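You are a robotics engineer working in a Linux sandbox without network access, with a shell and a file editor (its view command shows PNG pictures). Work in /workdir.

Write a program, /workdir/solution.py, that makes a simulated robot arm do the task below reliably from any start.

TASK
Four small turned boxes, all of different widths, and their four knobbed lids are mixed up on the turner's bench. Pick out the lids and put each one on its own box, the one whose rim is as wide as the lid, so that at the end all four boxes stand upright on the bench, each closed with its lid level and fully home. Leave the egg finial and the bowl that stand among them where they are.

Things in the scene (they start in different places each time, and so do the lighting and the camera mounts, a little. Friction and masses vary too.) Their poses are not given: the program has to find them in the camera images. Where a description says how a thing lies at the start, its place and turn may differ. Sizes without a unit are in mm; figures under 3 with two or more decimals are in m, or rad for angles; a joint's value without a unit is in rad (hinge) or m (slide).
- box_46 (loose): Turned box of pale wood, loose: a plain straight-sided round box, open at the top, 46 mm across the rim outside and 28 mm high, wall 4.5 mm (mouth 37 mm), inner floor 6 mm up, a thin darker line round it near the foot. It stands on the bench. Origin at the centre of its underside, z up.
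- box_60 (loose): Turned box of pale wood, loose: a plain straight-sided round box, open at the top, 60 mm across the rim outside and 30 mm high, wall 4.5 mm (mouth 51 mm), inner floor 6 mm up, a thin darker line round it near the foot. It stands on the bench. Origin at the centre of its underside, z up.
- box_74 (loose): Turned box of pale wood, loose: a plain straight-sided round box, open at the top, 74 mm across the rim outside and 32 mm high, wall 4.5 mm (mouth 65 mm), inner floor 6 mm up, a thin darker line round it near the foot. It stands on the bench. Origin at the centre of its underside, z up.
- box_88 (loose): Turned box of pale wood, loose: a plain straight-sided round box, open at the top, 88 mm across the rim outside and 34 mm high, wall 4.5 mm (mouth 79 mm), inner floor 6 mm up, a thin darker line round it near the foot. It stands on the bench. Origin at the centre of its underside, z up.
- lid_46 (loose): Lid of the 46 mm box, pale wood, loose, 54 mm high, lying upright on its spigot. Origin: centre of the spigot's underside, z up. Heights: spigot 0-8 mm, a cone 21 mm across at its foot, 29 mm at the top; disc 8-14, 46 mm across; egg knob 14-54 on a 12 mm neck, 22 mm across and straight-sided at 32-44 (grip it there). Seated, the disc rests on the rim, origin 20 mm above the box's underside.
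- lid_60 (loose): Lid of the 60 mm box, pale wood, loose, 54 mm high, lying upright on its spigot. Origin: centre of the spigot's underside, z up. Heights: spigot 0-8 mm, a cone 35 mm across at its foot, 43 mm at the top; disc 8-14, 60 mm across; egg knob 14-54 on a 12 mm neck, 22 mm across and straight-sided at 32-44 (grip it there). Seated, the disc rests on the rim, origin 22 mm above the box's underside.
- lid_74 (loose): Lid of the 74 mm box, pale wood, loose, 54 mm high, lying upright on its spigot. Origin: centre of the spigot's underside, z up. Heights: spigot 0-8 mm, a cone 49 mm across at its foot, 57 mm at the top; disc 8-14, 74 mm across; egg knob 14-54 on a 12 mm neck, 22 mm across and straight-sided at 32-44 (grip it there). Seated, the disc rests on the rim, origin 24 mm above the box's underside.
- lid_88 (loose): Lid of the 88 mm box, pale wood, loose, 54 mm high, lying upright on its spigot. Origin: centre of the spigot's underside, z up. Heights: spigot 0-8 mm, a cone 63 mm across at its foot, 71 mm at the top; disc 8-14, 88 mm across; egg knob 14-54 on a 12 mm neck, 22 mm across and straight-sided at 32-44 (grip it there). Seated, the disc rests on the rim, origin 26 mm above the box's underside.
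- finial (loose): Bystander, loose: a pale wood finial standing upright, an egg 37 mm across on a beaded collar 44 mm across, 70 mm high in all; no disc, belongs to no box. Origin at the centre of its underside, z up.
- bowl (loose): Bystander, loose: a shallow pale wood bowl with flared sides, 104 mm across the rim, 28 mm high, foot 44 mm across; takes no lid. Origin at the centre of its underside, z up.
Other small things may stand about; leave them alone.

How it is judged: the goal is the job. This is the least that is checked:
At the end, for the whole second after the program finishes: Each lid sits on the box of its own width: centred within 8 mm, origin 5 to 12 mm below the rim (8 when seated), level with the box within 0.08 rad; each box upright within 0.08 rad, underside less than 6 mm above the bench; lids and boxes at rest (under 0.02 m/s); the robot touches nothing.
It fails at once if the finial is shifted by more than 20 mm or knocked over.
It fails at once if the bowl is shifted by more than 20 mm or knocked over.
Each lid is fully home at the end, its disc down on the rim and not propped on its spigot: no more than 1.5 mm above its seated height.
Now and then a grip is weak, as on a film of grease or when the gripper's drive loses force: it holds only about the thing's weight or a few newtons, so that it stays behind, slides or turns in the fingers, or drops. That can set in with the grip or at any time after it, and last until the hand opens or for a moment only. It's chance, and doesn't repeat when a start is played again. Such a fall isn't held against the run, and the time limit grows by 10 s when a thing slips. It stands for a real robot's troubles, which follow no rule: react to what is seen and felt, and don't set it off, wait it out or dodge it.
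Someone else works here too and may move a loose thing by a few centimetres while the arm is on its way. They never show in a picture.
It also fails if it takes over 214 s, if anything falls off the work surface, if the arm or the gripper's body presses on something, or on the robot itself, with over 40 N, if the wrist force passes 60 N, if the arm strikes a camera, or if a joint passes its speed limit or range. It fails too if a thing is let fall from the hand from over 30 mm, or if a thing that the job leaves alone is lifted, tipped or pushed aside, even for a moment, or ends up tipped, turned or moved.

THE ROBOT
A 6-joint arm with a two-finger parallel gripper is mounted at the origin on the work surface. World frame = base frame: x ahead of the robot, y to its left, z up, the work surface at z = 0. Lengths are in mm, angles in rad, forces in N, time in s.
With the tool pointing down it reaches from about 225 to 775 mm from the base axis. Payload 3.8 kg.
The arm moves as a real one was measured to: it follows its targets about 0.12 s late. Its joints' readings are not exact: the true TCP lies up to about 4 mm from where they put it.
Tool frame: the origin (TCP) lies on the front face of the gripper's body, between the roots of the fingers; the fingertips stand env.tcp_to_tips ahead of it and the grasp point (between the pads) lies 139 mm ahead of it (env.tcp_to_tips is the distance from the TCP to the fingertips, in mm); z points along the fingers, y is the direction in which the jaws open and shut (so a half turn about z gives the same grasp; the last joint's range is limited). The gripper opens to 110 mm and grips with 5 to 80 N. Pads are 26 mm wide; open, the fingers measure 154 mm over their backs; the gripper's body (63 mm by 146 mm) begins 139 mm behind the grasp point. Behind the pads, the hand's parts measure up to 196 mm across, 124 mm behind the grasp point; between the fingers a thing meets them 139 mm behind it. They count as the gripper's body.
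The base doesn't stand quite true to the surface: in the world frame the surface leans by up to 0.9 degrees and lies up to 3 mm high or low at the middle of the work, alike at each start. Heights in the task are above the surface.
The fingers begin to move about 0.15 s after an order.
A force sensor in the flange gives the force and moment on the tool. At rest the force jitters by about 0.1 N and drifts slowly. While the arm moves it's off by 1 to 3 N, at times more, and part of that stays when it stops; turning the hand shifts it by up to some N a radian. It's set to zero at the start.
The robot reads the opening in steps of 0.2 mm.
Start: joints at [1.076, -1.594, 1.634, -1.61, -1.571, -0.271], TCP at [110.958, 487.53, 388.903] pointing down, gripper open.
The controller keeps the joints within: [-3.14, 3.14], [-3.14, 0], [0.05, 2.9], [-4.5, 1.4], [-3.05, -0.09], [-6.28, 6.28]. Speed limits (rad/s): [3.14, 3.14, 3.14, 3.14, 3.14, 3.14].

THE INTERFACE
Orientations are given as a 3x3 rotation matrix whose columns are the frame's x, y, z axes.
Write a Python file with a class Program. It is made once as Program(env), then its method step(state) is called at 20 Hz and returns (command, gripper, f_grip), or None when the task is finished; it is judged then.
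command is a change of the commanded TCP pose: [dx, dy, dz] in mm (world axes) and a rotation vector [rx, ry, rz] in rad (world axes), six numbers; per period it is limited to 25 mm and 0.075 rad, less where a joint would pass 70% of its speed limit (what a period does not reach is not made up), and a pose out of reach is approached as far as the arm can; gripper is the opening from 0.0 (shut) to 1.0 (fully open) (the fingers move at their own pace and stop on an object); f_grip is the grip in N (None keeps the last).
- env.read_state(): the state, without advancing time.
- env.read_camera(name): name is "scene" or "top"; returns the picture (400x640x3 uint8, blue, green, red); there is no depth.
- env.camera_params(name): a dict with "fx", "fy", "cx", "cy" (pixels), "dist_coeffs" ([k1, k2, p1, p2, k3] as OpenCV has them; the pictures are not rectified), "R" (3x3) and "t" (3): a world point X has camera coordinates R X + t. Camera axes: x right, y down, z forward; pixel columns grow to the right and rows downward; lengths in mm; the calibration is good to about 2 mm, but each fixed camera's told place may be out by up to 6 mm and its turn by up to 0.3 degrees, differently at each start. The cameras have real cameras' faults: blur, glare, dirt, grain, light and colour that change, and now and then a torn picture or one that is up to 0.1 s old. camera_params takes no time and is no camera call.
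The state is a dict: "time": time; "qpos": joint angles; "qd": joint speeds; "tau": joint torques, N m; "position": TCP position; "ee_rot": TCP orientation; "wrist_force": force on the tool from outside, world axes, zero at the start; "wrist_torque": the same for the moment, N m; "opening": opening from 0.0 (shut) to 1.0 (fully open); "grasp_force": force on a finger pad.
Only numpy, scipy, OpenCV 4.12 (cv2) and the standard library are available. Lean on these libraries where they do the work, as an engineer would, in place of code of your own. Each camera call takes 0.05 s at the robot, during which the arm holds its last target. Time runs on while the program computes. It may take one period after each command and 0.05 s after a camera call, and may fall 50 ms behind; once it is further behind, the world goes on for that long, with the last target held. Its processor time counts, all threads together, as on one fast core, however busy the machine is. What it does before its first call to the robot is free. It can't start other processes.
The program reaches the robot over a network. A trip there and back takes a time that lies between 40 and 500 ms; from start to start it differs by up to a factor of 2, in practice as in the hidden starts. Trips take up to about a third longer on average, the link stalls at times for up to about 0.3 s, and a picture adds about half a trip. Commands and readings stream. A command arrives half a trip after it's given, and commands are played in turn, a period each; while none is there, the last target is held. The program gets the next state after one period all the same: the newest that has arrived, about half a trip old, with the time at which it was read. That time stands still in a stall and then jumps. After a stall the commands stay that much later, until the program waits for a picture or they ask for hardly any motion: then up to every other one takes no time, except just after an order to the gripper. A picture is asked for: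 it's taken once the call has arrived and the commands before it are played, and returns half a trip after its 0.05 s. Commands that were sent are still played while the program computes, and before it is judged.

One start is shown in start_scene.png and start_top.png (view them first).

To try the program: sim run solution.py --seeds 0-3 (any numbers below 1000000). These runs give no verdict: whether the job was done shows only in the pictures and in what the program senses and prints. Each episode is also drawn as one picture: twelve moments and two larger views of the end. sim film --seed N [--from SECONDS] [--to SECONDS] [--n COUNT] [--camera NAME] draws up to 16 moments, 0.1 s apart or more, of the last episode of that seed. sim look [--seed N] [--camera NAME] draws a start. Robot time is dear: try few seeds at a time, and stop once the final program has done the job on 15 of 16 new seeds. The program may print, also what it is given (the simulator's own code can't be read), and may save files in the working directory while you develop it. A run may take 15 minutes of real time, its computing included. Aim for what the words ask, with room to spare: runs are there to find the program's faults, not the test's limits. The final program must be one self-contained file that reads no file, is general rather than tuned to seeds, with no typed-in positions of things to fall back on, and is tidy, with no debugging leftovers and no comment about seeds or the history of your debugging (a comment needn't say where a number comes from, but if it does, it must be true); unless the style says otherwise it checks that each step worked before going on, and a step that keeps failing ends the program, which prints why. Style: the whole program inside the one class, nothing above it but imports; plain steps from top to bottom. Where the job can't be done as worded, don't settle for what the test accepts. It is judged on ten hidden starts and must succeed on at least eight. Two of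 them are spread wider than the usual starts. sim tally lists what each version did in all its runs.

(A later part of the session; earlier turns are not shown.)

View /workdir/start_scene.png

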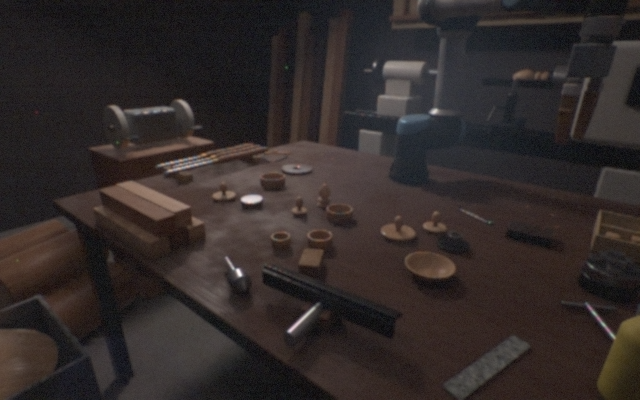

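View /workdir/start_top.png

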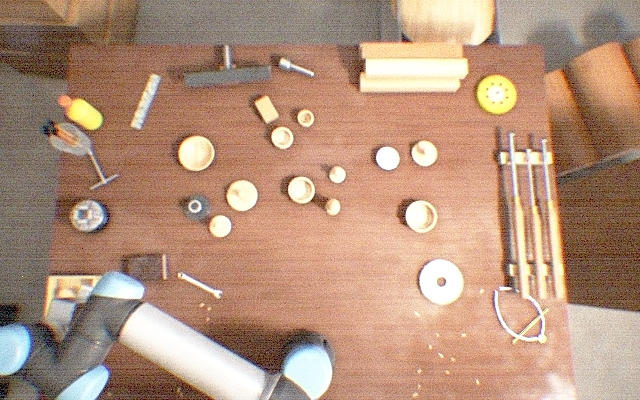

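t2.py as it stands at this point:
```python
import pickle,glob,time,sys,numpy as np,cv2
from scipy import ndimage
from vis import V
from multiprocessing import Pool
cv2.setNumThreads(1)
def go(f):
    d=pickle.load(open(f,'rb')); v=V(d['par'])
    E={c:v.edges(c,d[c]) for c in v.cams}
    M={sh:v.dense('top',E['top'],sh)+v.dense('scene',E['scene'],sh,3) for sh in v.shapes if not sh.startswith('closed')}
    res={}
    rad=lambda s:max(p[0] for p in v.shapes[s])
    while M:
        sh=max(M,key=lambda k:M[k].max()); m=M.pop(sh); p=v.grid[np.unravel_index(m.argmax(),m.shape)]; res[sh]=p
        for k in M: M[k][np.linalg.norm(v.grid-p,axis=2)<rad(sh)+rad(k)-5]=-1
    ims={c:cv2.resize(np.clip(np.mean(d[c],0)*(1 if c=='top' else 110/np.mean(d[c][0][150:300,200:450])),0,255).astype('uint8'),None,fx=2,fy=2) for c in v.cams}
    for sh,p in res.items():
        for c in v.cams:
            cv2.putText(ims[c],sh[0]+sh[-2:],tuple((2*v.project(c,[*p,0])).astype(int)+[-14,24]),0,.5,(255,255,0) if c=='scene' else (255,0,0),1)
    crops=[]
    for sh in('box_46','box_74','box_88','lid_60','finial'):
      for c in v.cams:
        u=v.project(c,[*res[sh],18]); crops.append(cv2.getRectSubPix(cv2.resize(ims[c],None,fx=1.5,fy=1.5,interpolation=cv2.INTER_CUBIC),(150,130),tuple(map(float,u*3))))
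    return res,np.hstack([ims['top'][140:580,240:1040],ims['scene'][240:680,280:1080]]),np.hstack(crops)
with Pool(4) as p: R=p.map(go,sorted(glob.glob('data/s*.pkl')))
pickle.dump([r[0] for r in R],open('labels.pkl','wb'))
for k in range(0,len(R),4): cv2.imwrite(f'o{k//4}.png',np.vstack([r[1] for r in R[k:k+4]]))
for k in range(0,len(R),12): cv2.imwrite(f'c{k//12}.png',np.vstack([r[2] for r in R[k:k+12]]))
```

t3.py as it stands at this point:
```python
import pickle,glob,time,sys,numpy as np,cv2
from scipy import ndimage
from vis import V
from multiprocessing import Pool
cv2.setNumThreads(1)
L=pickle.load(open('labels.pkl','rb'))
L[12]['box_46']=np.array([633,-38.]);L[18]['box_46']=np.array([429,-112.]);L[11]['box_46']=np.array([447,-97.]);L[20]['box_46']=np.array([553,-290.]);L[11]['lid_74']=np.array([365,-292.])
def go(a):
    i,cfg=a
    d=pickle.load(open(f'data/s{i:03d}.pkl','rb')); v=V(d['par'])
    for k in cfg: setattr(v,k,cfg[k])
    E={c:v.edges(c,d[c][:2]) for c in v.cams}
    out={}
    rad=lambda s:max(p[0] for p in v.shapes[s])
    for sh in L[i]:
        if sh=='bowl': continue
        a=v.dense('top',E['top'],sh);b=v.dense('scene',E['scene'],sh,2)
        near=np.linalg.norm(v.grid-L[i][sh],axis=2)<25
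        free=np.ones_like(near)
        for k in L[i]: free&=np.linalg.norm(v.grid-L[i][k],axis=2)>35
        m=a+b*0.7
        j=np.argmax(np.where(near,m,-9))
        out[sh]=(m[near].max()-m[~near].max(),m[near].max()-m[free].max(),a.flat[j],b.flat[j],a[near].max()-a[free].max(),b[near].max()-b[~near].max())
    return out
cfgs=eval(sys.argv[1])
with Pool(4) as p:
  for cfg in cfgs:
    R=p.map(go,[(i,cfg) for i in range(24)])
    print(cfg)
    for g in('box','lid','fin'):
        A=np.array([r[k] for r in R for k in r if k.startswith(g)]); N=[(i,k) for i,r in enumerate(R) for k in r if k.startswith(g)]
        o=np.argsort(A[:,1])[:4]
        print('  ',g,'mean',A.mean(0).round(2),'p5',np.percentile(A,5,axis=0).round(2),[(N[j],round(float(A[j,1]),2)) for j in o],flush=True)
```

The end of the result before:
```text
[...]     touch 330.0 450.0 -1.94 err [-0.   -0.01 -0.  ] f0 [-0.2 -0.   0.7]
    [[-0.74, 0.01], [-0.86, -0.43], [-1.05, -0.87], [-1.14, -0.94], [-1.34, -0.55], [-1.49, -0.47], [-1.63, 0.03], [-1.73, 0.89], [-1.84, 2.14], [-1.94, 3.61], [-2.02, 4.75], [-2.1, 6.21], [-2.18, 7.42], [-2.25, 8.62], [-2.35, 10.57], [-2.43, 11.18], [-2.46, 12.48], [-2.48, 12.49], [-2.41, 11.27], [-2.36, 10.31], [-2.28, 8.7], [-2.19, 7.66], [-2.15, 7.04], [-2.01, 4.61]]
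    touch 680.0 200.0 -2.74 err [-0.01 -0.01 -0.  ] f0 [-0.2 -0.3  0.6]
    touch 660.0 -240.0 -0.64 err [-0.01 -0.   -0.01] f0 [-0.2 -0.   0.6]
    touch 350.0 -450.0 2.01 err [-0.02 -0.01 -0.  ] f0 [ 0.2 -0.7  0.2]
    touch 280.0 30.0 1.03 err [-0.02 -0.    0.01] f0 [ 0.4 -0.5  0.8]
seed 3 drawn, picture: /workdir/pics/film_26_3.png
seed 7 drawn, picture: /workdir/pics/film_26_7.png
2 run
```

```bash
cd /workdir; python3 - <<'E'
import numpy as np
P=np.array([(340,340,-.98),(650,210,-2.39),(700,-150,-1.04),(450,-450,1.65),(280,60,1.16),(330,450,-1.7),(680,200,-2.54),(660,-240,-.44),(350,-450,2.21),(280,30,1.23)])
A=np.c_[np.ones(10),P[:,:2]]; c=np.linalg.lstsq(A,P[:,2],rcond=None)[0]; print(c,(A@c-P[:,2]).round(2))
E
cat > solution.py <<'E'
import cv2
import numpy as np
from scipy import ndimage
from scipy.spatial.transform import Rotation


class Program:
    """Closes four turned boxes with their lids.

    Things are found by matching the edges of their known profiles in both cameras. Their
    places are kept in the top camera's frame, and the step from there to the arm's frame is
    learnt from lids that the jaws have centred. Every step is a generator that yields one arm
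    command a period. Lengths are in mm.
    """

    BOX_HEIGHT = {46: 28, 60: 30, 74: 32, 88: 34}   # by width
    SPIGOT = 8
    LID_HEIGHT = 54
    KNOB = 22
    BENCH = (2.6, -0.0062, -0.0042)   # z = a + b x + c y, measured by touch; alike at each start

    PERIOD = 0.05
    FULL_OPENING = 110
    PICK_OPENING = 54
    GRIP_FORCE = 15.0
    TIPS_ON_LID = 23      # fingertips above the underside of a gripped lid
    TRAVEL = 115          # fingertips above the bench: a held lid then clears a closed box
    TOUCH_FORCE = 3.0
    HOME_TOLERANCE = 1.2
    MAX_TRIES = 5

    GRID = 3.0            # step of the search grid
    TILE = 30             # grid steps that share one rendered template
    BORDER = 100          # pixels of padding round an edge picture
    MIN_SCORE = 0.6
    SHADE_MIX = {"top": (-0.2, 0.9, 0.3), "scene": (-0.7, 0.6, 0.4)}   # of blue, green, red
    YELLOW_MIX = (-1.0, 0.6, 0.4)
    YELLOW_SHARE = {"top": 0.0, "scene": 0.5}
    WALL_SHADE = {"top": 0.3, "scene": 0.15}

    class Failure(Exception):
        """The job cannot go on."""

    def __init__(self, env):
        self.env = env
        self.cameras = {name: self.load_camera(name) for name in ("top", "scene")}
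        self.profiles = self.make_profiles()
        xs = 150 + self.GRID * np.arange(7 * self.TILE)
        ys = self.GRID * (np.arange(14 * self.TILE) - 7 * self.TILE)
        self.grid = np.stack(np.meshgrid(xs, ys, [0.0], indexing="ij"), -1)[:, :, 0]
        self.tiles = [np.s_[i:i + self.TILE, j:j + self.TILE]
                      for i in range(0, len(xs), self.TILE) for j in range(0, len(ys), self.TILE)
                      if 240 < np.linalg.norm(self.grid[i, j, :2] + 45) < 830]
        self.templates = {(camera, shape): [self.template(camera, shape, self.grid[t].mean((0, 1)))
                                            for t in self.tiles]
                          for camera in self.cameras for shape in self.profiles}
        self.things = {}          # shape -> place
        self.handled = set()      # widths whose lid has been lifted since the last survey
        self.home = set()         # widths whose lid has been felt to be fully home
        self.centrings = []       # (place seen, jaw direction, arm offset along it)
        self.jaws = float(self.FULL_OPENING)
        self.script = self.run()

    def step(self, state):
        self.state = state
        try:
            command = next(self.script, None)
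        except self.Failure as failure:
            print("Stopped:", failure)
            return None
        if command is None:
            return None
        return command, self.jaws / self.FULL_OPENING, self.GRIP_FORCE

    def say(self, text):
        print(f"{self.state['time']:6.1f} s  {text}")

    # ------------------------------------------------------------------ the job

    def run(self):
        self.position = np.array(self.state["position"])
        self.rotation = Rotation.from_matrix(self.state["ee_rot"])
        self.yaw = self.first_yaw = np.arctan2(*self.state["ee_rot"][1::-1, 1])
        self.survey(frames=3)
        yield from self.calibrate()

        tries = dict.fromkeys(self.BOX_HEIGHT, 0)
        while len(self.home) < len(self.BOX_HEIGHT):
            width = max(set(self.BOX_HEIGHT) - self.home, key=lambda w: (-tries[w], w))
            tries[width] += 1
            if tries[width] > self.MAX_TRIES:
                raise self.Failure(f"lid {width} is not home after {self.MAX_TRIES} tries")
            if f"closed_{width}" in self.things:
                yield from self.check_closed_box(width)
            else:
                yield from self.close_box(width)
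        self.say("all four boxes are closed")

    def calibrate(self):
        """Centre a wide lid with two crossed grips, then see where the camera puts it."""
        lid = min(("lid_74", "lid_88"), key=lambda s: np.linalg.norm(self.things[s][:2] - (500, 0)))
        for _ in range(self.MAX_TRIES):
            place = self.things[lid]
            xy = self.to_arm(place)
            first = self.choose_yaw([lid], crossed=True)
            yaws = (first, first + np.copysign(np.pi / 2, self.first_yaw - first))
            self.jaws = self.PICK_OPENING + 6
            yield from self.travel(xy, first)
            centred = yield from self.approach(lid, xy)
            for yaw in yaws:
                if centred:
                    yield from self.lower(xy, self.TIPS_ON_LID, 60, yaw)
                    centred = yield from self.grip()
                    yield from self.release(self.PICK_OPENING)
            yield from self.park_and_survey()
            if centred and np.linalg.norm(self.things[lid] - place) < 20:
                for yaw in yaws:
                    self.learn_offset(self.things[lid], xy, yaw)
                self.say(f"arm offset {(xy - self.things[lid][:2]).round(1)}")
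                return
        raise self.Failure(f"could not centre {lid} between the jaws")

    def close_box(self, width):
        """Pick a lid up, carry it to its box, seat it and look at the result."""
        lid, box = f"lid_{width}", f"box_{width}"
        yaw = self.choose_yaw([lid, box])
        seated = False
        if (yield from self.pick(lid, yaw)):
            if (yield from self.carry(width)):
                xy = self.position[:2].copy()
                seated = yield from self.seat(width)
        yield from self.release(self.KNOB + 16)
        self.handled.add(width)
        yield from self.park_and_survey()
        if seated and f"closed_{width}" in self.things:
            self.home.add(width)
            self.learn_offset(self.things[f"closed_{width}"], xy, yaw)
            self.say(f"box {width} is closed")

    def pick(self, lid, yaw):
        xy = self.to_arm(self.things[lid])
        self.jaws = self.PICK_OPENING
        yield from self.travel(xy, yaw)
        if not (yield from self.approach(lid, xy)):
            return False
        yield from self.lower(xy, self.things[lid][2] + self.TIPS_ON_LID, 60)
        if not (yield from self.grip()):
            self.say(f"missed the knob of {lid}")
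            return False
        yield from self.lower(xy, self.TIPS_ON_LID + 8, 20)
        yield from self.settle()
        return (yield from self.lower(xy, self.TRAVEL, 80, abort=self.lid_lost))

    def carry(self, width):
        """Bring the held lid over its box, following the box if it has been moved."""
        box = f"box_{width}"
        for _ in range(self.MAX_TRIES):
            xy = self.to_arm(self.things[box])
            for corner in self.plan_route(width, xy):
                if not (yield from self.lower(corner, self.TRAVEL, 160, abort=self.lid_lost)):
                    return False
            yield from self.settle()
            if self.still_there(box):
                return not self.lid_lost()
            yield from self.park_and_survey(held=width)
        raise self.Failure(f"{box} keeps moving")

    def seat(self, width):
        """Lower the held lid until it bears; true if it bears at the seated height."""
        xy = self.position[:2].copy()
        seated = self.BOX_HEIGHT[width] - self.SPIGOT + self.TIPS_ON_LID
        if not (yield from self.lower(xy, seated + 12, 70, abort=self.lid_lost)):
            return False
        previous = np.inf
        for _ in range(4):
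            height = yield from self.feel_down(seated - 2)
            if height is None:
                self.say(f"lid {width} met nothing")
                return False
            self.say(f"lid {width} bears {height - seated:+.1f} mm from seated")
            if height < seated + self.HOME_TOLERANCE:
                return not self.lid_lost()
            if height > previous - 0.5:
                break
            previous = height
            yield from self.stir(xy, self.tips_height() + 2.5)
        return False

    def stir(self, xy, height):
        """Circle the spigot in the mouth, which nudges the box under the lid."""
        yield from self.lower(xy, height, 20)
        centre = self.position.copy()
        for phase in np.linspace(0, 1, 36):
            radius = 4.0 * min(1, 6 * phase, 6 * (1 - phase))
            angle = 3.5 * np.pi * phase
            yield self.command(centre + radius * np.array([np.cos(angle), np.sin(angle), 0]))

    def check_closed_box(self, width):
        """Press on the knob of a lid that looks closed; lift and reseat it if it stands high."""
        closed = f"closed_{width}"
        seat = self.BOX_HEIGHT[width] - self.SPIGOT
        xy = self.to_arm(self.things[closed])
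        self.jaws = 0
        yield from self.travel(xy, self.yaw)
        yield from self.lower(xy, seat + self.LID_HEIGHT + 10, 60)
        height = yield from self.feel_down(seat + self.LID_HEIGHT - 2, speed=4)
        yield from self.lower(xy, self.TRAVEL, 100)
        excess = np.inf if height is None else height - seat - self.LID_HEIGHT
        self.say(f"knob {width} stands {excess:+.1f} mm from seated")
        if excess < self.HOME_TOLERANCE:
            self.home.add(width)
        else:
            place = self.things.pop(closed)
            self.things[f"box_{width}"] = place
            self.things[f"lid_{width}"] = place + (0, 0, seat)

    def approach(self, shape, xy):
        """Hover just over a knob; true if the thing is still where it was surveyed."""
        yield from self.lower(xy, self.things[shape][2] + self.LID_HEIGHT + 18, 150)
        yield from self.settle()
        return self.still_there(shape)

    def park_and_survey(self, held=None):
        yield from self.lower(self.position[:2], self.TRAVEL, 120)
        yield from self.travel(self.choose_parking(), self.yaw, 160 if held else 380)
        yield from self.settle()
        self.survey(frames=2, held=held)

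    # ------------------------------------------------------------------ planning

    def offset_terms(self, place):
        x, y = (place[:2] - (500, 0)) / 400
        return np.array([[5, 0, 1.5 * x, -1.5 * y, 0.8 * x, 0.8 * y],
                         [0, 5, 1.5 * y, 1.5 * x, -0.8 * y, 0.8 * x]])

    def learn_offset(self, place, xy, yaw):
        jaw = np.array([np.cos(yaw), np.sin(yaw)])
        self.say(f"residual along jaw {jaw @ (xy - self.to_arm(place)):+.1f}")
        self.centrings.append((jaw @ self.offset_terms(place), jaw @ (xy - place[:2])))

    def to_arm(self, place):
        """Where the arm has to go in x and y to be over a place that the top camera saw."""
        if not self.centrings:
            return place[:2].copy()
        terms, offsets = map(np.array, zip(*self.centrings))
        weights = np.linalg.solve(terms.T @ terms + 0.5 * np.eye(6), terms.T @ offsets)
        return place[:2] + self.offset_terms(place) @ weights

    def crowding(self, points, ignore, spread):
        """How much stands within about `spread` of each point, the ignored things apart."""
        clutter = self.clutter.copy()
        for shape, place in self.things.items():
            distance = np.linalg.norm(self.grid[..., :2] - place[:2], axis=2)
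            if shape in ignore:
                clutter[distance < self.radius(shape) + 9] = 0
            else:
                clutter[distance < self.radius(shape) + 3] = 4 if shape in ("finial", "bowl") else 2
        clutter = ndimage.gaussian_filter(clutter, spread / self.GRID)
        cells = (points - self.grid[0, 0, :2]) / self.GRID
        return ndimage.map_coordinates(clutter, np.moveaxis(cells, -1, 0), order=1)

    def choose_yaw(self, shapes, crossed=False):
        """The jaw direction that leaves the fingers most room at the given things."""
        yaws = self.first_yaw + np.radians(np.arange(-100, 101, 10))
        turns = np.arange(0, 2 * np.pi, np.pi / 2 if crossed else np.pi)
        fingers = np.array([out + 1j * side for out in (36, 50) for side in (-13, 0, 13)])
        spots = np.exp(1j * (yaws[:, None] + turns))[..., None] * fingers
        spots = np.stack([spots.real, spots.imag], -1).reshape(len(yaws), -1, 2)
        points = np.concatenate([self.things[shape][:2] + spots for shape in shapes], axis=1)
        cost = self.crowding(points, shapes, 6).sum(1) + 0.1 * abs(yaws - self.yaw)
        self.say(f"yaw cost {cost.min():.2f}")
        return yaws[cost.argmin()]

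    def plan_route(self, width, goal):
        """One or two straight legs that keep a carried lid over bare bench where they can."""
        start = self.position[:2]
        corners = np.vstack([(start + goal) / 2, self.grid[::8, ::8, :2].reshape(-1, 2)])[:, None]
        share = np.linspace(0, 1, 30)[:, None]
        legs = np.stack([start + share * (corners - start), corners + share * (goal - corners)], 1)
        lengths = np.linalg.norm(legs[:, :, -1] - legs[:, :, 0], axis=-1)
        crowd = self.crowding(legs, (f"lid_{width}", f"box_{width}"), width / 4 + 6).mean(2)
        cost = (lengths * (1 + 8 * crowd)).sum(1)
        reach = np.linalg.norm(legs, axis=-1)
        cost[(reach.min((1, 2)) < 245) | (reach[:, 0, -1] > 740)] = np.inf
        best = cost.argmin()
        return [goal] if cost[0] < cost[best] + 40 else [corners[best, 0], goal]

    def choose_parking(self):
        """The nearest spot close to the base where the hand hides nothing from above."""
        angles = np.radians(np.arange(-100, 101, 10))
        spots = 265 * np.c_[np.cos(angles), np.sin(angles)]
        eye = self.cameras["top"]["eye"]
        shadows = eye[:2] + 1.35 * (spots - eye[:2])
        gaps = np.min([np.linalg.norm(shadows - place[:2], axis=1) - self.radius(shape)
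                       for shape, place in self.things.items()], axis=0)
        cost = np.linalg.norm(spots - self.position[:2], axis=1) + 10 * np.maximum(0, 150 - gaps)
        return spots[cost.argmin()]

    # ------------------------------------------------------------------ arm and gripper

    def tcp_height(self, xy, tips):
        return np.dot(self.BENCH, (1, *xy)) + tips + self.env.tcp_to_tips

    def tips_height(self, position=None):
        position = self.position if position is None else position
        return position[2] - self.tcp_height(position[:2], 0)

    def command(self, position=None, rotation=None):
        """The command that takes the arm's target to a pose; with no pose, the one to stay."""
        position = self.position if position is None else position
        rotation = self.rotation if rotation is None else rotation
        change = np.r_[position - self.position, (rotation * self.rotation.inv()).as_rotvec()]
        self.position, self.rotation = position, rotation
        return change

    def pointing_down(self, yaw):
        return Rotation.from_euler("xz", [np.pi, yaw + np.pi / 2])

    def ease(self, seconds):
        """Shares of a move, one a period, with a gentle start and stop."""
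        speeds = np.convolve(np.ones(int(seconds / self.PERIOD) + 1), np.hanning(8)[1:-1])
        return np.cumsum(speeds) / speeds.sum()

    def lower(self, xy, tips, speed, yaw=None, abort=None):
        """Go straight to a fingertip height over a place; false if aborted on the way."""
        start, goal = self.position, np.r_[xy, self.tcp_height(xy, tips)]
        first, turn = self.yaw, 0 if yaw is None else yaw - self.yaw
        for share in self.ease(max(np.linalg.norm(goal - start) / speed, abs(turn) / 1.2)):
            if abort and abort():
                self.say(f"lid lost at {self.state['position'].round()}")
                return False
            self.yaw = first + share * turn
            yield self.command(start + share * (goal - start), self.pointing_down(self.yaw))
        return True

    def travel(self, xy, yaw, speed=380):
        """Swing round the base to a place, at travel height."""
        start = np.array([np.hypot(*self.position[:2]), np.arctan2(*self.position[1::-1]),
                          self.position[2], self.yaw])
        goal = np.array([np.hypot(*xy), np.arctan2(*xy[::-1]), self.tcp_height(xy, self.TRAVEL), yaw])
        out, swing, rise, turn = goal - start
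        length = np.linalg.norm([out, swing * max(start[0], goal[0]), rise])
        seconds = max(length / speed, abs(swing) / 1.2, abs(turn) / 1.2, abs(turn - swing) / 1.4)
        for share in self.ease(seconds):
            reach, angle, z, self.yaw = start + share * (goal - start)
            yield self.command(np.array([reach * np.cos(angle), reach * np.sin(angle), z]),
                               self.pointing_down(self.yaw))

    def settle(self):
        """Wait until the arm has reached its target."""
        for _ in range(60):
            yield self.command()
            turn = (Rotation.from_matrix(self.state["ee_rot"]) * self.rotation.inv()).magnitude()
            if np.linalg.norm(self.state["position"] - self.position) < 0.5 and turn < 0.01:
                return
        raise self.Failure(f"the arm does not reach {self.position.round()}")

    def feel_down(self, lowest, speed=7):
        """Creep down; the fingertip height at which something bears, or None."""
        yield from self.settle()
        rest = []
        for _ in range(4):
            yield self.command()
            rest.append(self.state["wrist_force"][2])
        patience = 30
        while self.state["wrist_force"][2] < np.mean(rest) + self.TOUCH_FORCE:
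            drop = min(speed * self.PERIOD, self.tips_height() - lowest)
            patience -= drop < 0.01
            if not patience:
                return None
            yield self.command(self.position - (0, 0, drop))
        return self.tips_height(self.state["position"])

    def opening(self):
        return self.state["opening"] * self.FULL_OPENING

    def lid_lost(self):
        return self.opening() < self.KNOB - 4

    def grip(self):
        """Close gently; true if the fingers stop on a knob."""
        while self.jaws > self.KNOB - 6:
            self.jaws -= 2.5
            yield self.command()
        self.jaws = 0
        recent = []
        for _ in range(40):
            yield self.command()
            recent = recent[-3:] + [self.opening()]
            if len(recent) == 4 and np.ptp(recent) < 0.3 and self.state["grasp_force"] > 1:
                break
        self.say(f"grip {self.opening():.1f} {self.state['grasp_force']:.1f} {self.state['wrist_force'].round(1)}")
        return abs(self.opening() - self.KNOB) < 3

    def release(self, opening):
        self.jaws = max(self.jaws, min(self.opening(), opening))
        for _ in range(40):
            self.jaws = max(self.jaws, min(opening, self.jaws + 4))
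            yield self.command()
            if self.opening() > min(opening, self.KNOB + 10) - 1 and self.jaws >= opening:
                return
        raise self.Failure("the gripper does not open")

    # ------------------------------------------------------------------ seeing

    def survey(self, frames, held=None):
        """Find every thing; the search is repeated with fresh pictures if it is in doubt."""
        pictures = {camera: [] for camera in self.cameras}
        for _ in range(3):
            for camera in pictures:
                pictures[camera] += [self.env.read_camera(camera) for _ in range(frames)]
            means = {camera: np.mean(pictures[camera], 0, dtype="f4") for camera in pictures}
            self.edges = {camera: self.edge_picture(camera, means[camera]) for camera in means}
            if not self.things:
                self.align_scene_camera(self.identify(held, slack=3)[0])
            things, scores = self.identify(held, slack=1)
            self.state = self.env.read_state()
            self.say(" ".join(f"{s}:{scores[s]:.2f}@{things[s][:2].round()}" for s in things))
            doubtful = min(scores, key=scores.get)
            if scores[doubtful] > self.MIN_SCORE:
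                break
        else:
            raise self.Failure(f"cannot find {doubtful}")
        self.things = {shape: self.pinpoint(shape, place) for shape, place in things.items()}
        self.home &= {w for w in self.BOX_HEIGHT if f"closed_{w}" in things}
        self.handled.clear()
        self.clutter = self.clutter_map(means["top"])

    def identify(self, held, slack):
        """Give each shape its best place, the surest first, with no two overlapping."""
        wanted = {shape: self.things.get(shape) for shape in ("finial", "bowl")}
        for width in self.BOX_HEIGHT:
            lid, box, closed = (f"{kind}_{width}" for kind in ("lid", "box", "closed"))
            if closed in self.things:
                wanted[closed] = self.things[closed]
                continue
            wanted[box] = self.things.get(box)
            if width in self.handled:
                wanted[lid], wanted[closed] = None, wanted[box]
            elif width != held:
                wanted[lid] = self.things.get(lid)
        maps = {shape: self.score_map(shape, near, slack) for shape, near in wanted.items()}
        things, scores = {}, {}
        while maps:
            shape = max(maps, key=lambda s: maps[s].max())
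            best = maps.pop(shape)
            things[shape], scores[shape] = self.grid.reshape(-1, 3)[best.argmax()], best.max()
            kind, _, width = shape.partition("_")
            for rival in ("lid", "box") if kind == "closed" else ("closed",):
                maps.pop(f"{rival}_{width}", None)
            distance = np.linalg.norm(self.grid - things[shape], axis=2)
            for other in maps:
                maps[other][distance < self.radius(shape) + self.radius(other) - 10] = 0
        return things, scores

    def score_map(self, shape, near, slack):
        """How well a shape fits at each grid point: everywhere, or round its last place."""
        scores = np.zeros(self.grid.shape[:2], "f4")
        allowed = np.full(scores.shape, True) if near is None else (
            np.linalg.norm(self.grid[..., :2] - near[:2], axis=2) < 80)
        for i, tile in enumerate(self.tiles):
            if allowed[tile].any():
                top, scene = (self.match(camera, self.edges[camera], self.templates[camera, shape][i],
                                         self.grid[tile], pixels)
                              for camera, pixels in (("top", 0), ("scene", slack)))
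                scores[tile] = (top + 0.7 * scene) * allowed[tile]
        return scores

    def pinpoint(self, shape, place):
        """Refine a place to a fraction of a pixel, mainly by the top camera."""
        steps = np.arange(-6, 6.1, 0.25)
        points = place + np.stack(np.meshgrid(steps, steps, [0.0]), -1)[:, :, 0]
        top, scene = (self.match(camera, self.edges[camera], self.template(camera, shape, place), points)
                      for camera in ("top", "scene"))
        return points.reshape(-1, 3)[(top + 0.15 * scene).argmax()]

    def scene_peak(self, edges, shape, place):
        """The pixel offset at which a shape fits best in the scene camera, and its score."""
        template, anchor = self.template("scene", shape, place)
        corner = self.pixel("scene", place) - anchor + self.BORDER
        origin = np.round(corner).astype(int) - 5
        scores = self.correlate(edges, template, origin, origin + 11)
        scores = cv2.resize(scores, None, fx=5, fy=5, interpolation=cv2.INTER_CUBIC)
        _, best, _, spot = cv2.minMaxLoc(scores)
        return origin + (np.array(spot) - 2) / 5 - corner, best

    def align_scene_camera(self, things):
        """Fit the pixel shift that makes the scene camera agree with the top camera."""
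        places = np.array([self.pinpoint(shape, place) for shape, place in things.items()])
        offsets, trust = map(np.array, zip(*(self.scene_peak(self.edges["scene"], shape, place)
                                             for shape, place in zip(things, places))))
        terms, weights = self.shift_terms(places), trust ** 2
        shift = np.vstack([np.median(offsets, 0), np.zeros((2, 2))])
        for _ in range(5):
            weighted = terms.T * weights / (1 + ((terms @ shift - offsets) ** 2).sum(1))
            shift = np.linalg.solve(weighted @ terms + np.diag([0.01, 0.1, 0.1]), weighted @ offsets)
        self.cameras["scene"]["shift"] += shift
        print("align", shift.round(1).tolist(), (terms @ shift - offsets).round(1).tolist())

    def still_there(self, shape):
        """Whether the scene camera sees a thing where it was in the last survey."""
        before, was = self.scene_peak(self.edges["scene"], shape, self.things[shape])
        pictures = []
        for _ in range(2):
            pictures.append(self.env.read_camera("scene"))
            edges = self.edge_picture("scene", np.mean(pictures, 0, dtype="f4"))
            after, score = self.scene_peak(edges, shape, self.things[shape])
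            self.say(f"{shape} check {(after - before).round(1)} {was:.2f}->{score:.2f}")
            if np.linalg.norm(after - before) < 1.1 and score > 0.55 * was:
                return True
        self.say(f"{shape} seems to have been moved")
        return False

    def clutter_map(self, picture):
        """On the grid, from 0 to 1, how unlike bare bench the top camera finds each spot."""
        bench = cv2.medianBlur(picture.astype("u1"), 51)
        contrast = np.linalg.norm(cv2.GaussianBlur(picture, (0, 0), 1.2) - bench, axis=2)
        pixels = self.pixel("top", self.grid + (0, 0, 20)).astype("f4")
        return np.clip(cv2.remap(contrast, pixels, None, cv2.INTER_LINEAR) / 40 - 0.6, 0, 1)

    # ------------------------------------------------------------------ shape matching

    def make_profiles(self):
        """Outlines (radius, height) of the turned things, from the underside round to the top."""
        profiles = {
            "finial": [(0, 0), (22, 0), (22, 7), (14, 12), (19, 18), (11, 25), (17, 34),
                       (18.5, 44), (16, 56), (9, 66), (0, 70)],
            "bowl": [(0, 0), (22, 0), (40, 12), (52, 27), (52, 28), (48, 28), (36, 14), (20, 6), (0, 5)]}
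        for width, height in self.BOX_HEIGHT.items():
            r = width / 2
            crown = [(r, 14), (6, 14), (6, 21), (11, 31), (11, 44), (7, 51), (0, 54)]
            profiles[f"box_{width}"] = [(0, 0), (r, 0), (r, height), (r - 4.5, height), (r - 4.5, 6), (0, 6)]
            profiles[f"lid_{width}"] = [(0, 0), (r - 12.5, 0), (r - 8.5, 8), (r, 8)] + crown
            profiles[f"closed_{width}"] = [(0, 0), (r, 0)] + [(a, z + height - self.SPIGOT) for a, z in crown]
        return {shape: np.array(profile, float) for shape, profile in profiles.items()}

    def radius(self, shape):
        return self.profiles[shape][:, 0].max()

    def load_camera(self, name):
        p = self.env.camera_params(name)
        rotation, translation = np.array(p["R"], float), np.array(p["t"], float)
        return {"K": np.array([[p["fx"], 0, p["cx"]], [0, p["fy"], p["cy"]], [0, 0, 1]]),
                "dist": np.array(p["dist_coeffs"], float), "R": rotation, "t": translation,
                "eye": -rotation.T @ translation, "shift": np.zeros((3, 2))}

    def project(self, camera, points):
        c = self.cameras[camera]
        rays = points @ c["R"].T + c["t"]
        rays = rays[..., :2] / rays[..., 2:]
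        r2 = (rays ** 2).sum(-1, keepdims=True)
        k1, k2, _, _, k3 = c["dist"]
        return rays * (1 + r2 * (k1 + r2 * (k2 + r2 * k3))) * np.diag(c["K"])[:2] + c["K"][:2, 2]

    def shift_terms(self, points):
        return np.concatenate([np.ones_like(points[..., :1]), (points[..., :2] - (500, 0)) / 400], -1)

    def pixel(self, camera, points):
        return self.project(camera, points) + self.shift_terms(points) @ self.cameras[camera]["shift"]

    def template(self, camera, shape, place, axis=(0.0, 0.0, 1.0)):
        """Ray-cast a shape; returns its edge template and the pixel of its origin in that."""
        c, profile, axis = self.cameras[camera], self.profiles[shape], np.array(axis)
        across = np.linalg.svd(axis[None])[2][1:]
        angles = np.linspace(0, 2 * np.pi, 16)
        ring = (np.c_[np.cos(angles), np.sin(angles)] @ across)[:, None]
        hull = self.project(camera, place + profile[:, :1] * ring + profile[:, 1:] * axis)
        low, high = np.floor(hull.min((0, 1))) - 3, np.ceil(hull.max((0, 1))) + 4
        pixels = np.stack(np.meshgrid(*(np.arange(a, b, 0.5) - 0.25 for a, b in zip(low, high))), -1)
        rays = cv2.undistortPoints(pixels.reshape(-1, 1, 2), c["K"], c["dist"])
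        rays = cv2.convertPointsToHomogeneous(rays).reshape(*pixels.shape[:2], 3) @ c["R"]
        eye = c["eye"] - place
        eye_z, ray_z = eye @ axis, rays @ axis
        ee, er, rr = eye @ eye - eye_z ** 2, rays @ eye - eye_z * ray_z, (rays ** 2).sum(2) - ray_z ** 2
        depth, shade = np.full(ray_z.shape, np.inf), np.zeros(ray_z.shape)
        for (r0, z0), (r1, z1) in zip(profile[:-1], profile[1:]):
            z1 += 0.01 * (z0 == z1)   # a flat ring is taken as a very flat cone
            slope = (r1 - r0) / (z1 - z0)
            r_eye = r0 + slope * (eye_z - z0)
            a, b = rr - (slope * ray_z) ** 2, er - r_eye * slope * ray_z
            with np.errstate(invalid="ignore", divide="ignore"):
                root = np.sqrt(b * b - a * (ee - r_eye ** 2))
                distances = (root - b) / a, (-root - b) / a
            upward = (r0 - r1) / np.hypot(r1 - r0, z1 - z0)
            brightness = self.WALL_SHADE[camera] + (1 - self.WALL_SHADE[camera]) * upward
            if shape.startswith("box") and r0 < self.radius(shape):
                brightness /= 2
            for distance in distances:
                z = eye_z + distance * ray_z
                hit = (distance < depth) & ((z - z0) * (z - z1) <= 0)
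                depth[hit], shade[hit] = distance[hit], brightness
        layers = np.dstack([shade, np.isfinite(depth) * (0.6 + 0.4 * shade)]).astype("f4")
        layers = cv2.resize(layers, None, fx=0.5, fy=0.5, interpolation=cv2.INTER_AREA)
        share = self.YELLOW_SHARE[camera]
        strength, angle = self.gradient(layers[..., 0], 0.6)
        fields = [self.harmonic(strength * (1 - share) / 2 / strength.sum(), k * angle) for k in (1, 3)]
        if share:
            strength, angle = self.gradient(layers[..., 1], 1.0)
            fields.append(self.harmonic(strength * share / strength.sum(), angle))
        return fields, self.project(camera, place) - low

    def edge_picture(self, camera, picture):
        """Edge directions of a picture, weighted by how clear of the noise they stand."""
        fields = []
        for mix, blur, orders in ((self.SHADE_MIX[camera], 0.65, (1, 3)), (self.YELLOW_MIX, 1.2, (1,))):
            strength, angle = self.gradient(picture @ np.float32(mix), blur)
            noise = 2 * np.median(strength[130:300, 160:480]) + 0.25
            fields += [self.harmonic(strength / np.hypot(strength, noise), k * angle) for k in orders]
        return [cv2.copyMakeBorder(field, *[self.BORDER] * 4, cv2.BORDER_CONSTANT) for field in fields]

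    def gradient(self, layer, blur):
        layer = cv2.GaussianBlur(layer, (0, 0), blur)
        return cv2.cartToPolar(cv2.Scharr(layer, -1, 1, 0) / 32, cv2.Scharr(layer, -1, 0, 1) / 32)

    def harmonic(self, weight, angle):
        return cv2.merge(cv2.polarToCart(weight.astype("f4"), angle))

    def correlate(self, edges, fields, low, high):
        """Scores for template corners from pixel `low` up to, not including, `high`."""
        rows, columns = fields[0].shape[:2]
        window = np.s_[low[1]:high[1] + rows - 1, low[0]:high[0] + columns - 1]
        return sum(cv2.matchTemplate(edge[window], field, cv2.TM_CCORR) for edge, field in zip(edges, fields))

    def match(self, camera, edges, template, points, slack=0):
        """Scores, 1 at best, for a template at a 2-D array of places, give or take `slack` pixels."""
        fields, anchor = template
        margin = slack + 3
        limit = np.subtract(edges[0].shape[1::-1], fields[0].shape[1::-1]) - margin
        corners = np.clip(self.pixel(camera, points) - anchor + self.BORDER, margin, limit)
        low = corners.min((0, 1)).astype(int) - margin
        scores = self.correlate(edges, fields, low, corners.max((0, 1)).astype(int) + margin + 1)
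        scores = ndimage.maximum_filter(scores, 2 * slack + 1)
        return cv2.remap(scores, (corners - low).astype("f4"), None, cv2.INTER_CUBIC)
E
cat > t4.py <<'E'
import pickle,glob,time,sys,numpy as np,cv2,io,contextlib
from solution import Program
from multiprocessing import Pool
cv2.setNumThreads(1)
L=pickle.load(open('labels.pkl','rb'))
L[12]['box_46']=np.array([633,-38.]);L[18]['box_46']=np.array([429,-112.]);L[11]['box_46']=np.array([447,-97.]);L[20]['box_46']=np.array([553,-290.]);L[11]['lid_74']=np.array([411,-313.])
class Env:
    tcp_to_tips=157.8
    def __init__(s,d): s.d=d; s.n={'top':0,'scene':0}
    def camera_params(s,c): return s.d['par'][c]
    def read_state(s): return s.d['st']
    def read_camera(s,c): s.n[c]+=1; return s.d[c][s.n[c]%3]
def go(i):
    o=io.StringIO()
    with contextlib.redirect_stdout(o):
        d=pickle.load(open(f'data/s{i:03d}.pkl','rb')); t0=time.time(); p=Program(Env(d)); t1=time.time(); p.state=d['st']
        p.survey(3); t2=time.time(); A=dict(p.things); p.survey(1); t3=time.time()
        print(i,np.diff([t0,t1,t2,t3]).round(2),'WRONG',[k for k in A if np.linalg.norm(A[k][:2]-L[i][k])>12],'rep',max(np.linalg.norm(A[k]-p.things[k]) for k in A).round(1))
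        for k in A:
            if k[:3] in('lid','box'): p.still_there(k)
    return o.getvalue()
if __name__=='__main__':
  with Pool(4) as p: R=p.map(go,range(24))
  print(''.join(R))
E
OMP_NUM_THREADS=1 python3 t4.py > log.txt; grep -E "WRONG|align|moved" log.txt; grep -o ":0\.[0-9]*" log.txt | sort | head -20 | tr '\n' ' '
```

```text
[ 2.87884045 -0.00670093 -0.00436172] [ 0.1  -0.   -0.12  0.18 -0.42  0.4  -0.01 -0.06  0.29 -0.36]
align [[1.0, -3.0], [0.7, 0.3], [0.1, -1.0]] [[0.0, 0.0], [0.2, -0.1], [0.1, 0.1], [-0.2, 0.1], [0.2, -0.3], [-1.1, 0.5], [-0.1, -0.1], [-0.3, 0.1], [-0.2, 0.0], [1.4, 1.6]]
0 [2.36 6.09 0.39] WRONG [] rep 0.2
align [[-4.7, 1.4], [-0.9, 0.7], [-1.3, 0.3]] [[-0.2, -0.3], [-0.4, 0.2], [-0.1, 0.1], [-0.1, -0.1], [0.3, -0.1], [0.8, 0.1], [-0.2, 0.5], [0.5, -0.1], [0.1, 0.0], [-0.1, -0.1]]
1 [2.53 6.57 0.39] WRONG [] rep 1.8
align [[2.6, 0.6], [1.2, 0.2], [-1.4, 0.0]] [[0.3, -0.0], [-0.1, 0.1], [0.1, -0.8], [-0.4, 0.1], [0.1, -0.2], [-0.6, 0.2], [0.6, -0.1], [-0.0, -0.0], [0.6, 1.0], [-0.5, 0.4]]
2 [2.33 5.96 0.37] WRONG [] rep 1.2
align [[1.6, 0.9], [0.1, 0.9], [0.7, 0.3]] [[-0.2, 0.1], [0.2, -0.3], [0.5, -0.0], [-0.1, -0.1], [0.1, -0.1], [-0.9, 0.5], [-0.2, 0.3], [-0.5, -0.1], [-0.4, -0.4], [0.9, 0.5]]
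3 [2.5  6.58 0.44] WRONG [] rep 0.2
align [[-0.6, -1.3], [-0.2, 0.7], [1.2, 0.3]] [[-0.2, 0.0], [0.3, -0.1], [-0.2, 0.2], [0.0, -0.1], [0.2, 0.1], [-0.1, -0.0], [-0.1, 0.0], [0.5, -0.3], [-0.0, -0.3], [-0.1, 0.2]]
4 [2.32 6.11 0.4 ] WRONG [] rep 0.6
align [[-1.3, -0.9], [0.1, 0.5], [0.7, 0.4]] [[0.0, 0.1], [0.0, -0.1], [-0.2, -0.1], [-0.1, 0.0], [0.6, -0.4], [-0.3, 0.2], [-0.1, 0.5], [0.6, -0.0], [-0.2, -0.7], [0.6, 0.9]]
5 [2.55 6.81 0.44] WRONG [] rep 0.0
align [[-0.6, 0.3], [-0.4, 0.4], [0.7, 0.4]] [[0.2, -0.1], [-0.1, 0.0], [0.5, -0.1], [-0.5, 0.1], [0.1, 0.3], [-0.4, 0.0], [-0.2, -0.2], [0.1, -0.2], [1.3, 5.7], [1.7, 0.3]]
6 [2.36 6.21 0.38] WRONG [] rep 0.6
align [[1.8, -0.5], [0.0, 0.8], [0.0, 0.5]] [[0.0, -0.2], [-0.8, -0.1], [0.0, -0.2], [0.2, 0.3], [-0.4, -0.0], [0.2, 0.1], [0.4, -0.1], [0.6, 0.2], [0.5, 0.9], [-0.5, -0.7]]
7 [2.57 6.72 0.44] WRONG [] rep 0.2
align [[0.4, 0.8], [0.1, -0.0], [0.1, 1.2]] [[-0.3, -0.2], [0.3, -0.0], [0.2, -0.4], [-0.2, 0.4], [-0.2, -0.2], [0.1, 0.2], [0.0, 0.2], [-0.3, 0.3], [0.5, 0.7], [-0.1, -0.5]]
8 [2.58 6.81 0.41] WRONG [] rep 0.4
align [[2.1, -0.6], [0.8, 0.4], [-0.4, -0.3]] [[-0.1, 0.1], [-0.3, 0.1], [0.1, -0.2], [0.6, -0.2], [0.1, -0.6], [-0.1, 0.5], [-0.4, 0.5], [-0.3, 0.2], [-0.2, -0.0], [0.2, 0.0]]
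9 [2.89 7.01 0.4 ] WRONG [] rep 0.6
   0.0 s  box_46 seems to have been moved
align [[0.8, 0.7], [-0.5, 0.5], [0.8, 0.3]] [[-0.1, 0.1], [0.0, -0.3], [-0.1, -0.1], [-0.1, 0.1], [0.3, -0.0], [-0.1, 0.0], [0.3, 0.3], [-0.0, -0.1], [-0.2, 0.1], [0.2, 0.4]]
10 [2.6  6.85 0.4 ] WRONG [] rep 0.4
align [[-2.3, -0.2], [-0.5, 1.2], [-0.7, 0.8]] [[0.4, -0.1], [-0.3, -0.2], [0.1, -0.3], [0.2, 0.1], [-0.5, 0.1], [-0.2, 0.1], [-0.1, 0.1], [0.1, 0.1], [0.4, 0.5], [-0.0, 0.1]]
11 [2.79 7.17 0.37] WRONG [] rep 0.5
align [[-0.3, 0.7], [-0.1, -0.1], [-0.2, 1.0]] [[0.1, -0.2], [-0.0, -0.3], [0.0, 0.2], [0.1, 0.3], [-0.1, -0.4], [0.2, 0.3], [-0.4, -0.1], [-0.2, 0.1], [-0.1, 0.1], [0.2, 0.4]]
12 [2.57 7.03 0.42] WRONG [] rep 0.4
align [[1.4, -1.5], [0.4, -0.0], [-1.1, -0.0]] [[-0.2, 0.1], [0.3, 0.1], [0.3, -0.3], [0.1, 0.1], [-1.1, 0.1], [-0.5, 0.5], [0.2, -0.2], [-0.4, 0.0], [-0.1, -0.3], [0.8, 0.6]]
13 [2.82 6.87 0.4 ] WRONG [] rep 0.6
align [[-1.3, 0.7], [-0.3, 0.0], [-0.6, 0.1]] [[-0.2, -0.1], [-0.3, -0.5], [-0.1, 0.1], [0.2, 0.1], [0.1, -0.5], [1.2, 0.1], [-0.0, 0.3], [-0.3, 1.0], [0.2, 0.3], [0.3, 0.1]]
14 [2.53 6.8  0.4 ] WRONG [] rep 0.5
align [[-0.7, 0.6], [-0.2, 0.3], [-1.4, 0.0]] [[-0.2, -0.1], [-0.3, 0.0], [0.3, -0.2], [0.9, -0.1], [-0.4, -0.0], [0.0, -0.5], [0.5, 0.6], [-0.4, 1.0], [0.1, 0.2], [0.0, 5.1]]
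15 [2.88 7.05 0.45] WRONG [] rep 0.0
align [[2.4, 3.0], [0.1, 1.3], [0.7, 0.9]] [[0.0, 0.0], [0.1, -0.4], [0.0, 0.1], [-0.1, 0.1], [0.1, 0.2], [-0.7, 2.7], [0.1, 0.1], [-0.6, -0.4], [0.0, 1.4], [-2.3, 1.8]]
16 [2.75 6.77 0.42] WRONG [] rep 0.4
align [[-4.5, 0.6], [-1.1, 0.7], [-0.0, 0.9]] [[-0.1, 0.1], [-0.2, -0.4], [1.0, 0.5], [0.6, -0.2], [-1.0, -0.1], [-0.9, 0.1], [0.7, 0.4], [-0.5, 0.0], [-0.4, -0.0], [0.3, -0.1]]
17 [2.5  6.24 0.35] WRONG [] rep 0.2
align [[0.5, 1.4], [0.3, 0.2], [0.0, 0.9]] [[0.0, -0.1], [-0.2, 0.1], [0.0, -0.1], [0.0, 0.3], [0.1, -0.3], [0.2, -0.2], [0.1, 0.2], [-3.1, -0.7], [0.1, 0.1], [3.6, 6.5]]
18 [2.75 6.74 0.38] WRONG [] rep 0.2
align [[-0.2, -1.9], [0.7, 0.1], [-0.2, 0.6]] [[0.1, -0.3], [0.3, 0.6], [0.0, -0.6], [-0.0, 0.2], [-0.2, 0.0], [-0.2, -0.2], [0.2, 0.1], [0.3, 0.2], [-0.4, -0.1], [-0.3, 0.3]]
19 [2.47 6.14 0.36] WRONG [] rep 0.2
align [[1.2, -0.0], [0.1, 0.3], [-0.3, 1.2]] [[0.2, 0.2], [0.1, 0.0], [0.2, -0.0], [-0.1, 0.1], [0.1, -0.1], [-0.4, -0.2], [-0.0, -0.1], [-0.0, -0.3], [-0.5, 0.1], [-0.4, 0.3]]
20 [2.81 6.75 0.37] WRONG [] rep 1.3
align [[-0.8, -2.5], [1.1, -0.7], [-1.3, -0.8]] [[-0.5, -0.3], [-0.0, -0.0], [-0.3, -0.4], [0.9, 0.4], [0.2, -0.1], [-0.1, 0.5], [-0.1, 0.4], [0.8, -0.4], [0.0, -0.1], [-0.1, 1.1]]
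21 [2.5  6.41 0.38] WRONG [] rep 0.0
align [[2.6, 0.2], [1.2, 0.3], [0.3, -0.1]] [[0.2, -0.5], [-0.1, -0.2], [0.2, -0.2], [-0.2, 0.0], [0.2, -0.1], [-0.3, -0.1], [-0.0, 0.5], [0.1, 0.1], [-0.3, 0.9], [-0.1, 0.7]]
22 [2.78 6.73 0.37] WRONG [] rep 0.5
align [[3.3, 0.4], [1.0, 0.8], [0.8, 0.4]] [[-0.1, -0.2], [-0.0, 0.1], [-0.1, -0.5], [-0.1, 0.2], [-0.3, -0.5], [0.9, 0.4], [0.0, 0.9], [-0.0, -0.1], [0.5, 0.6], [0.1, 0.2]]
23 [2.46 6.14 0.36] WRONG [] rep 0.0
:0.67 :0.69 :0.71 :0.72 :0.74 :0.75 :0.75 :0.76 :0.76 :0.78 :0.79 :0.79 :0.81 :0.82 :0.84 :0.84 :0.84 :0.85 :0.85 :0.87
```

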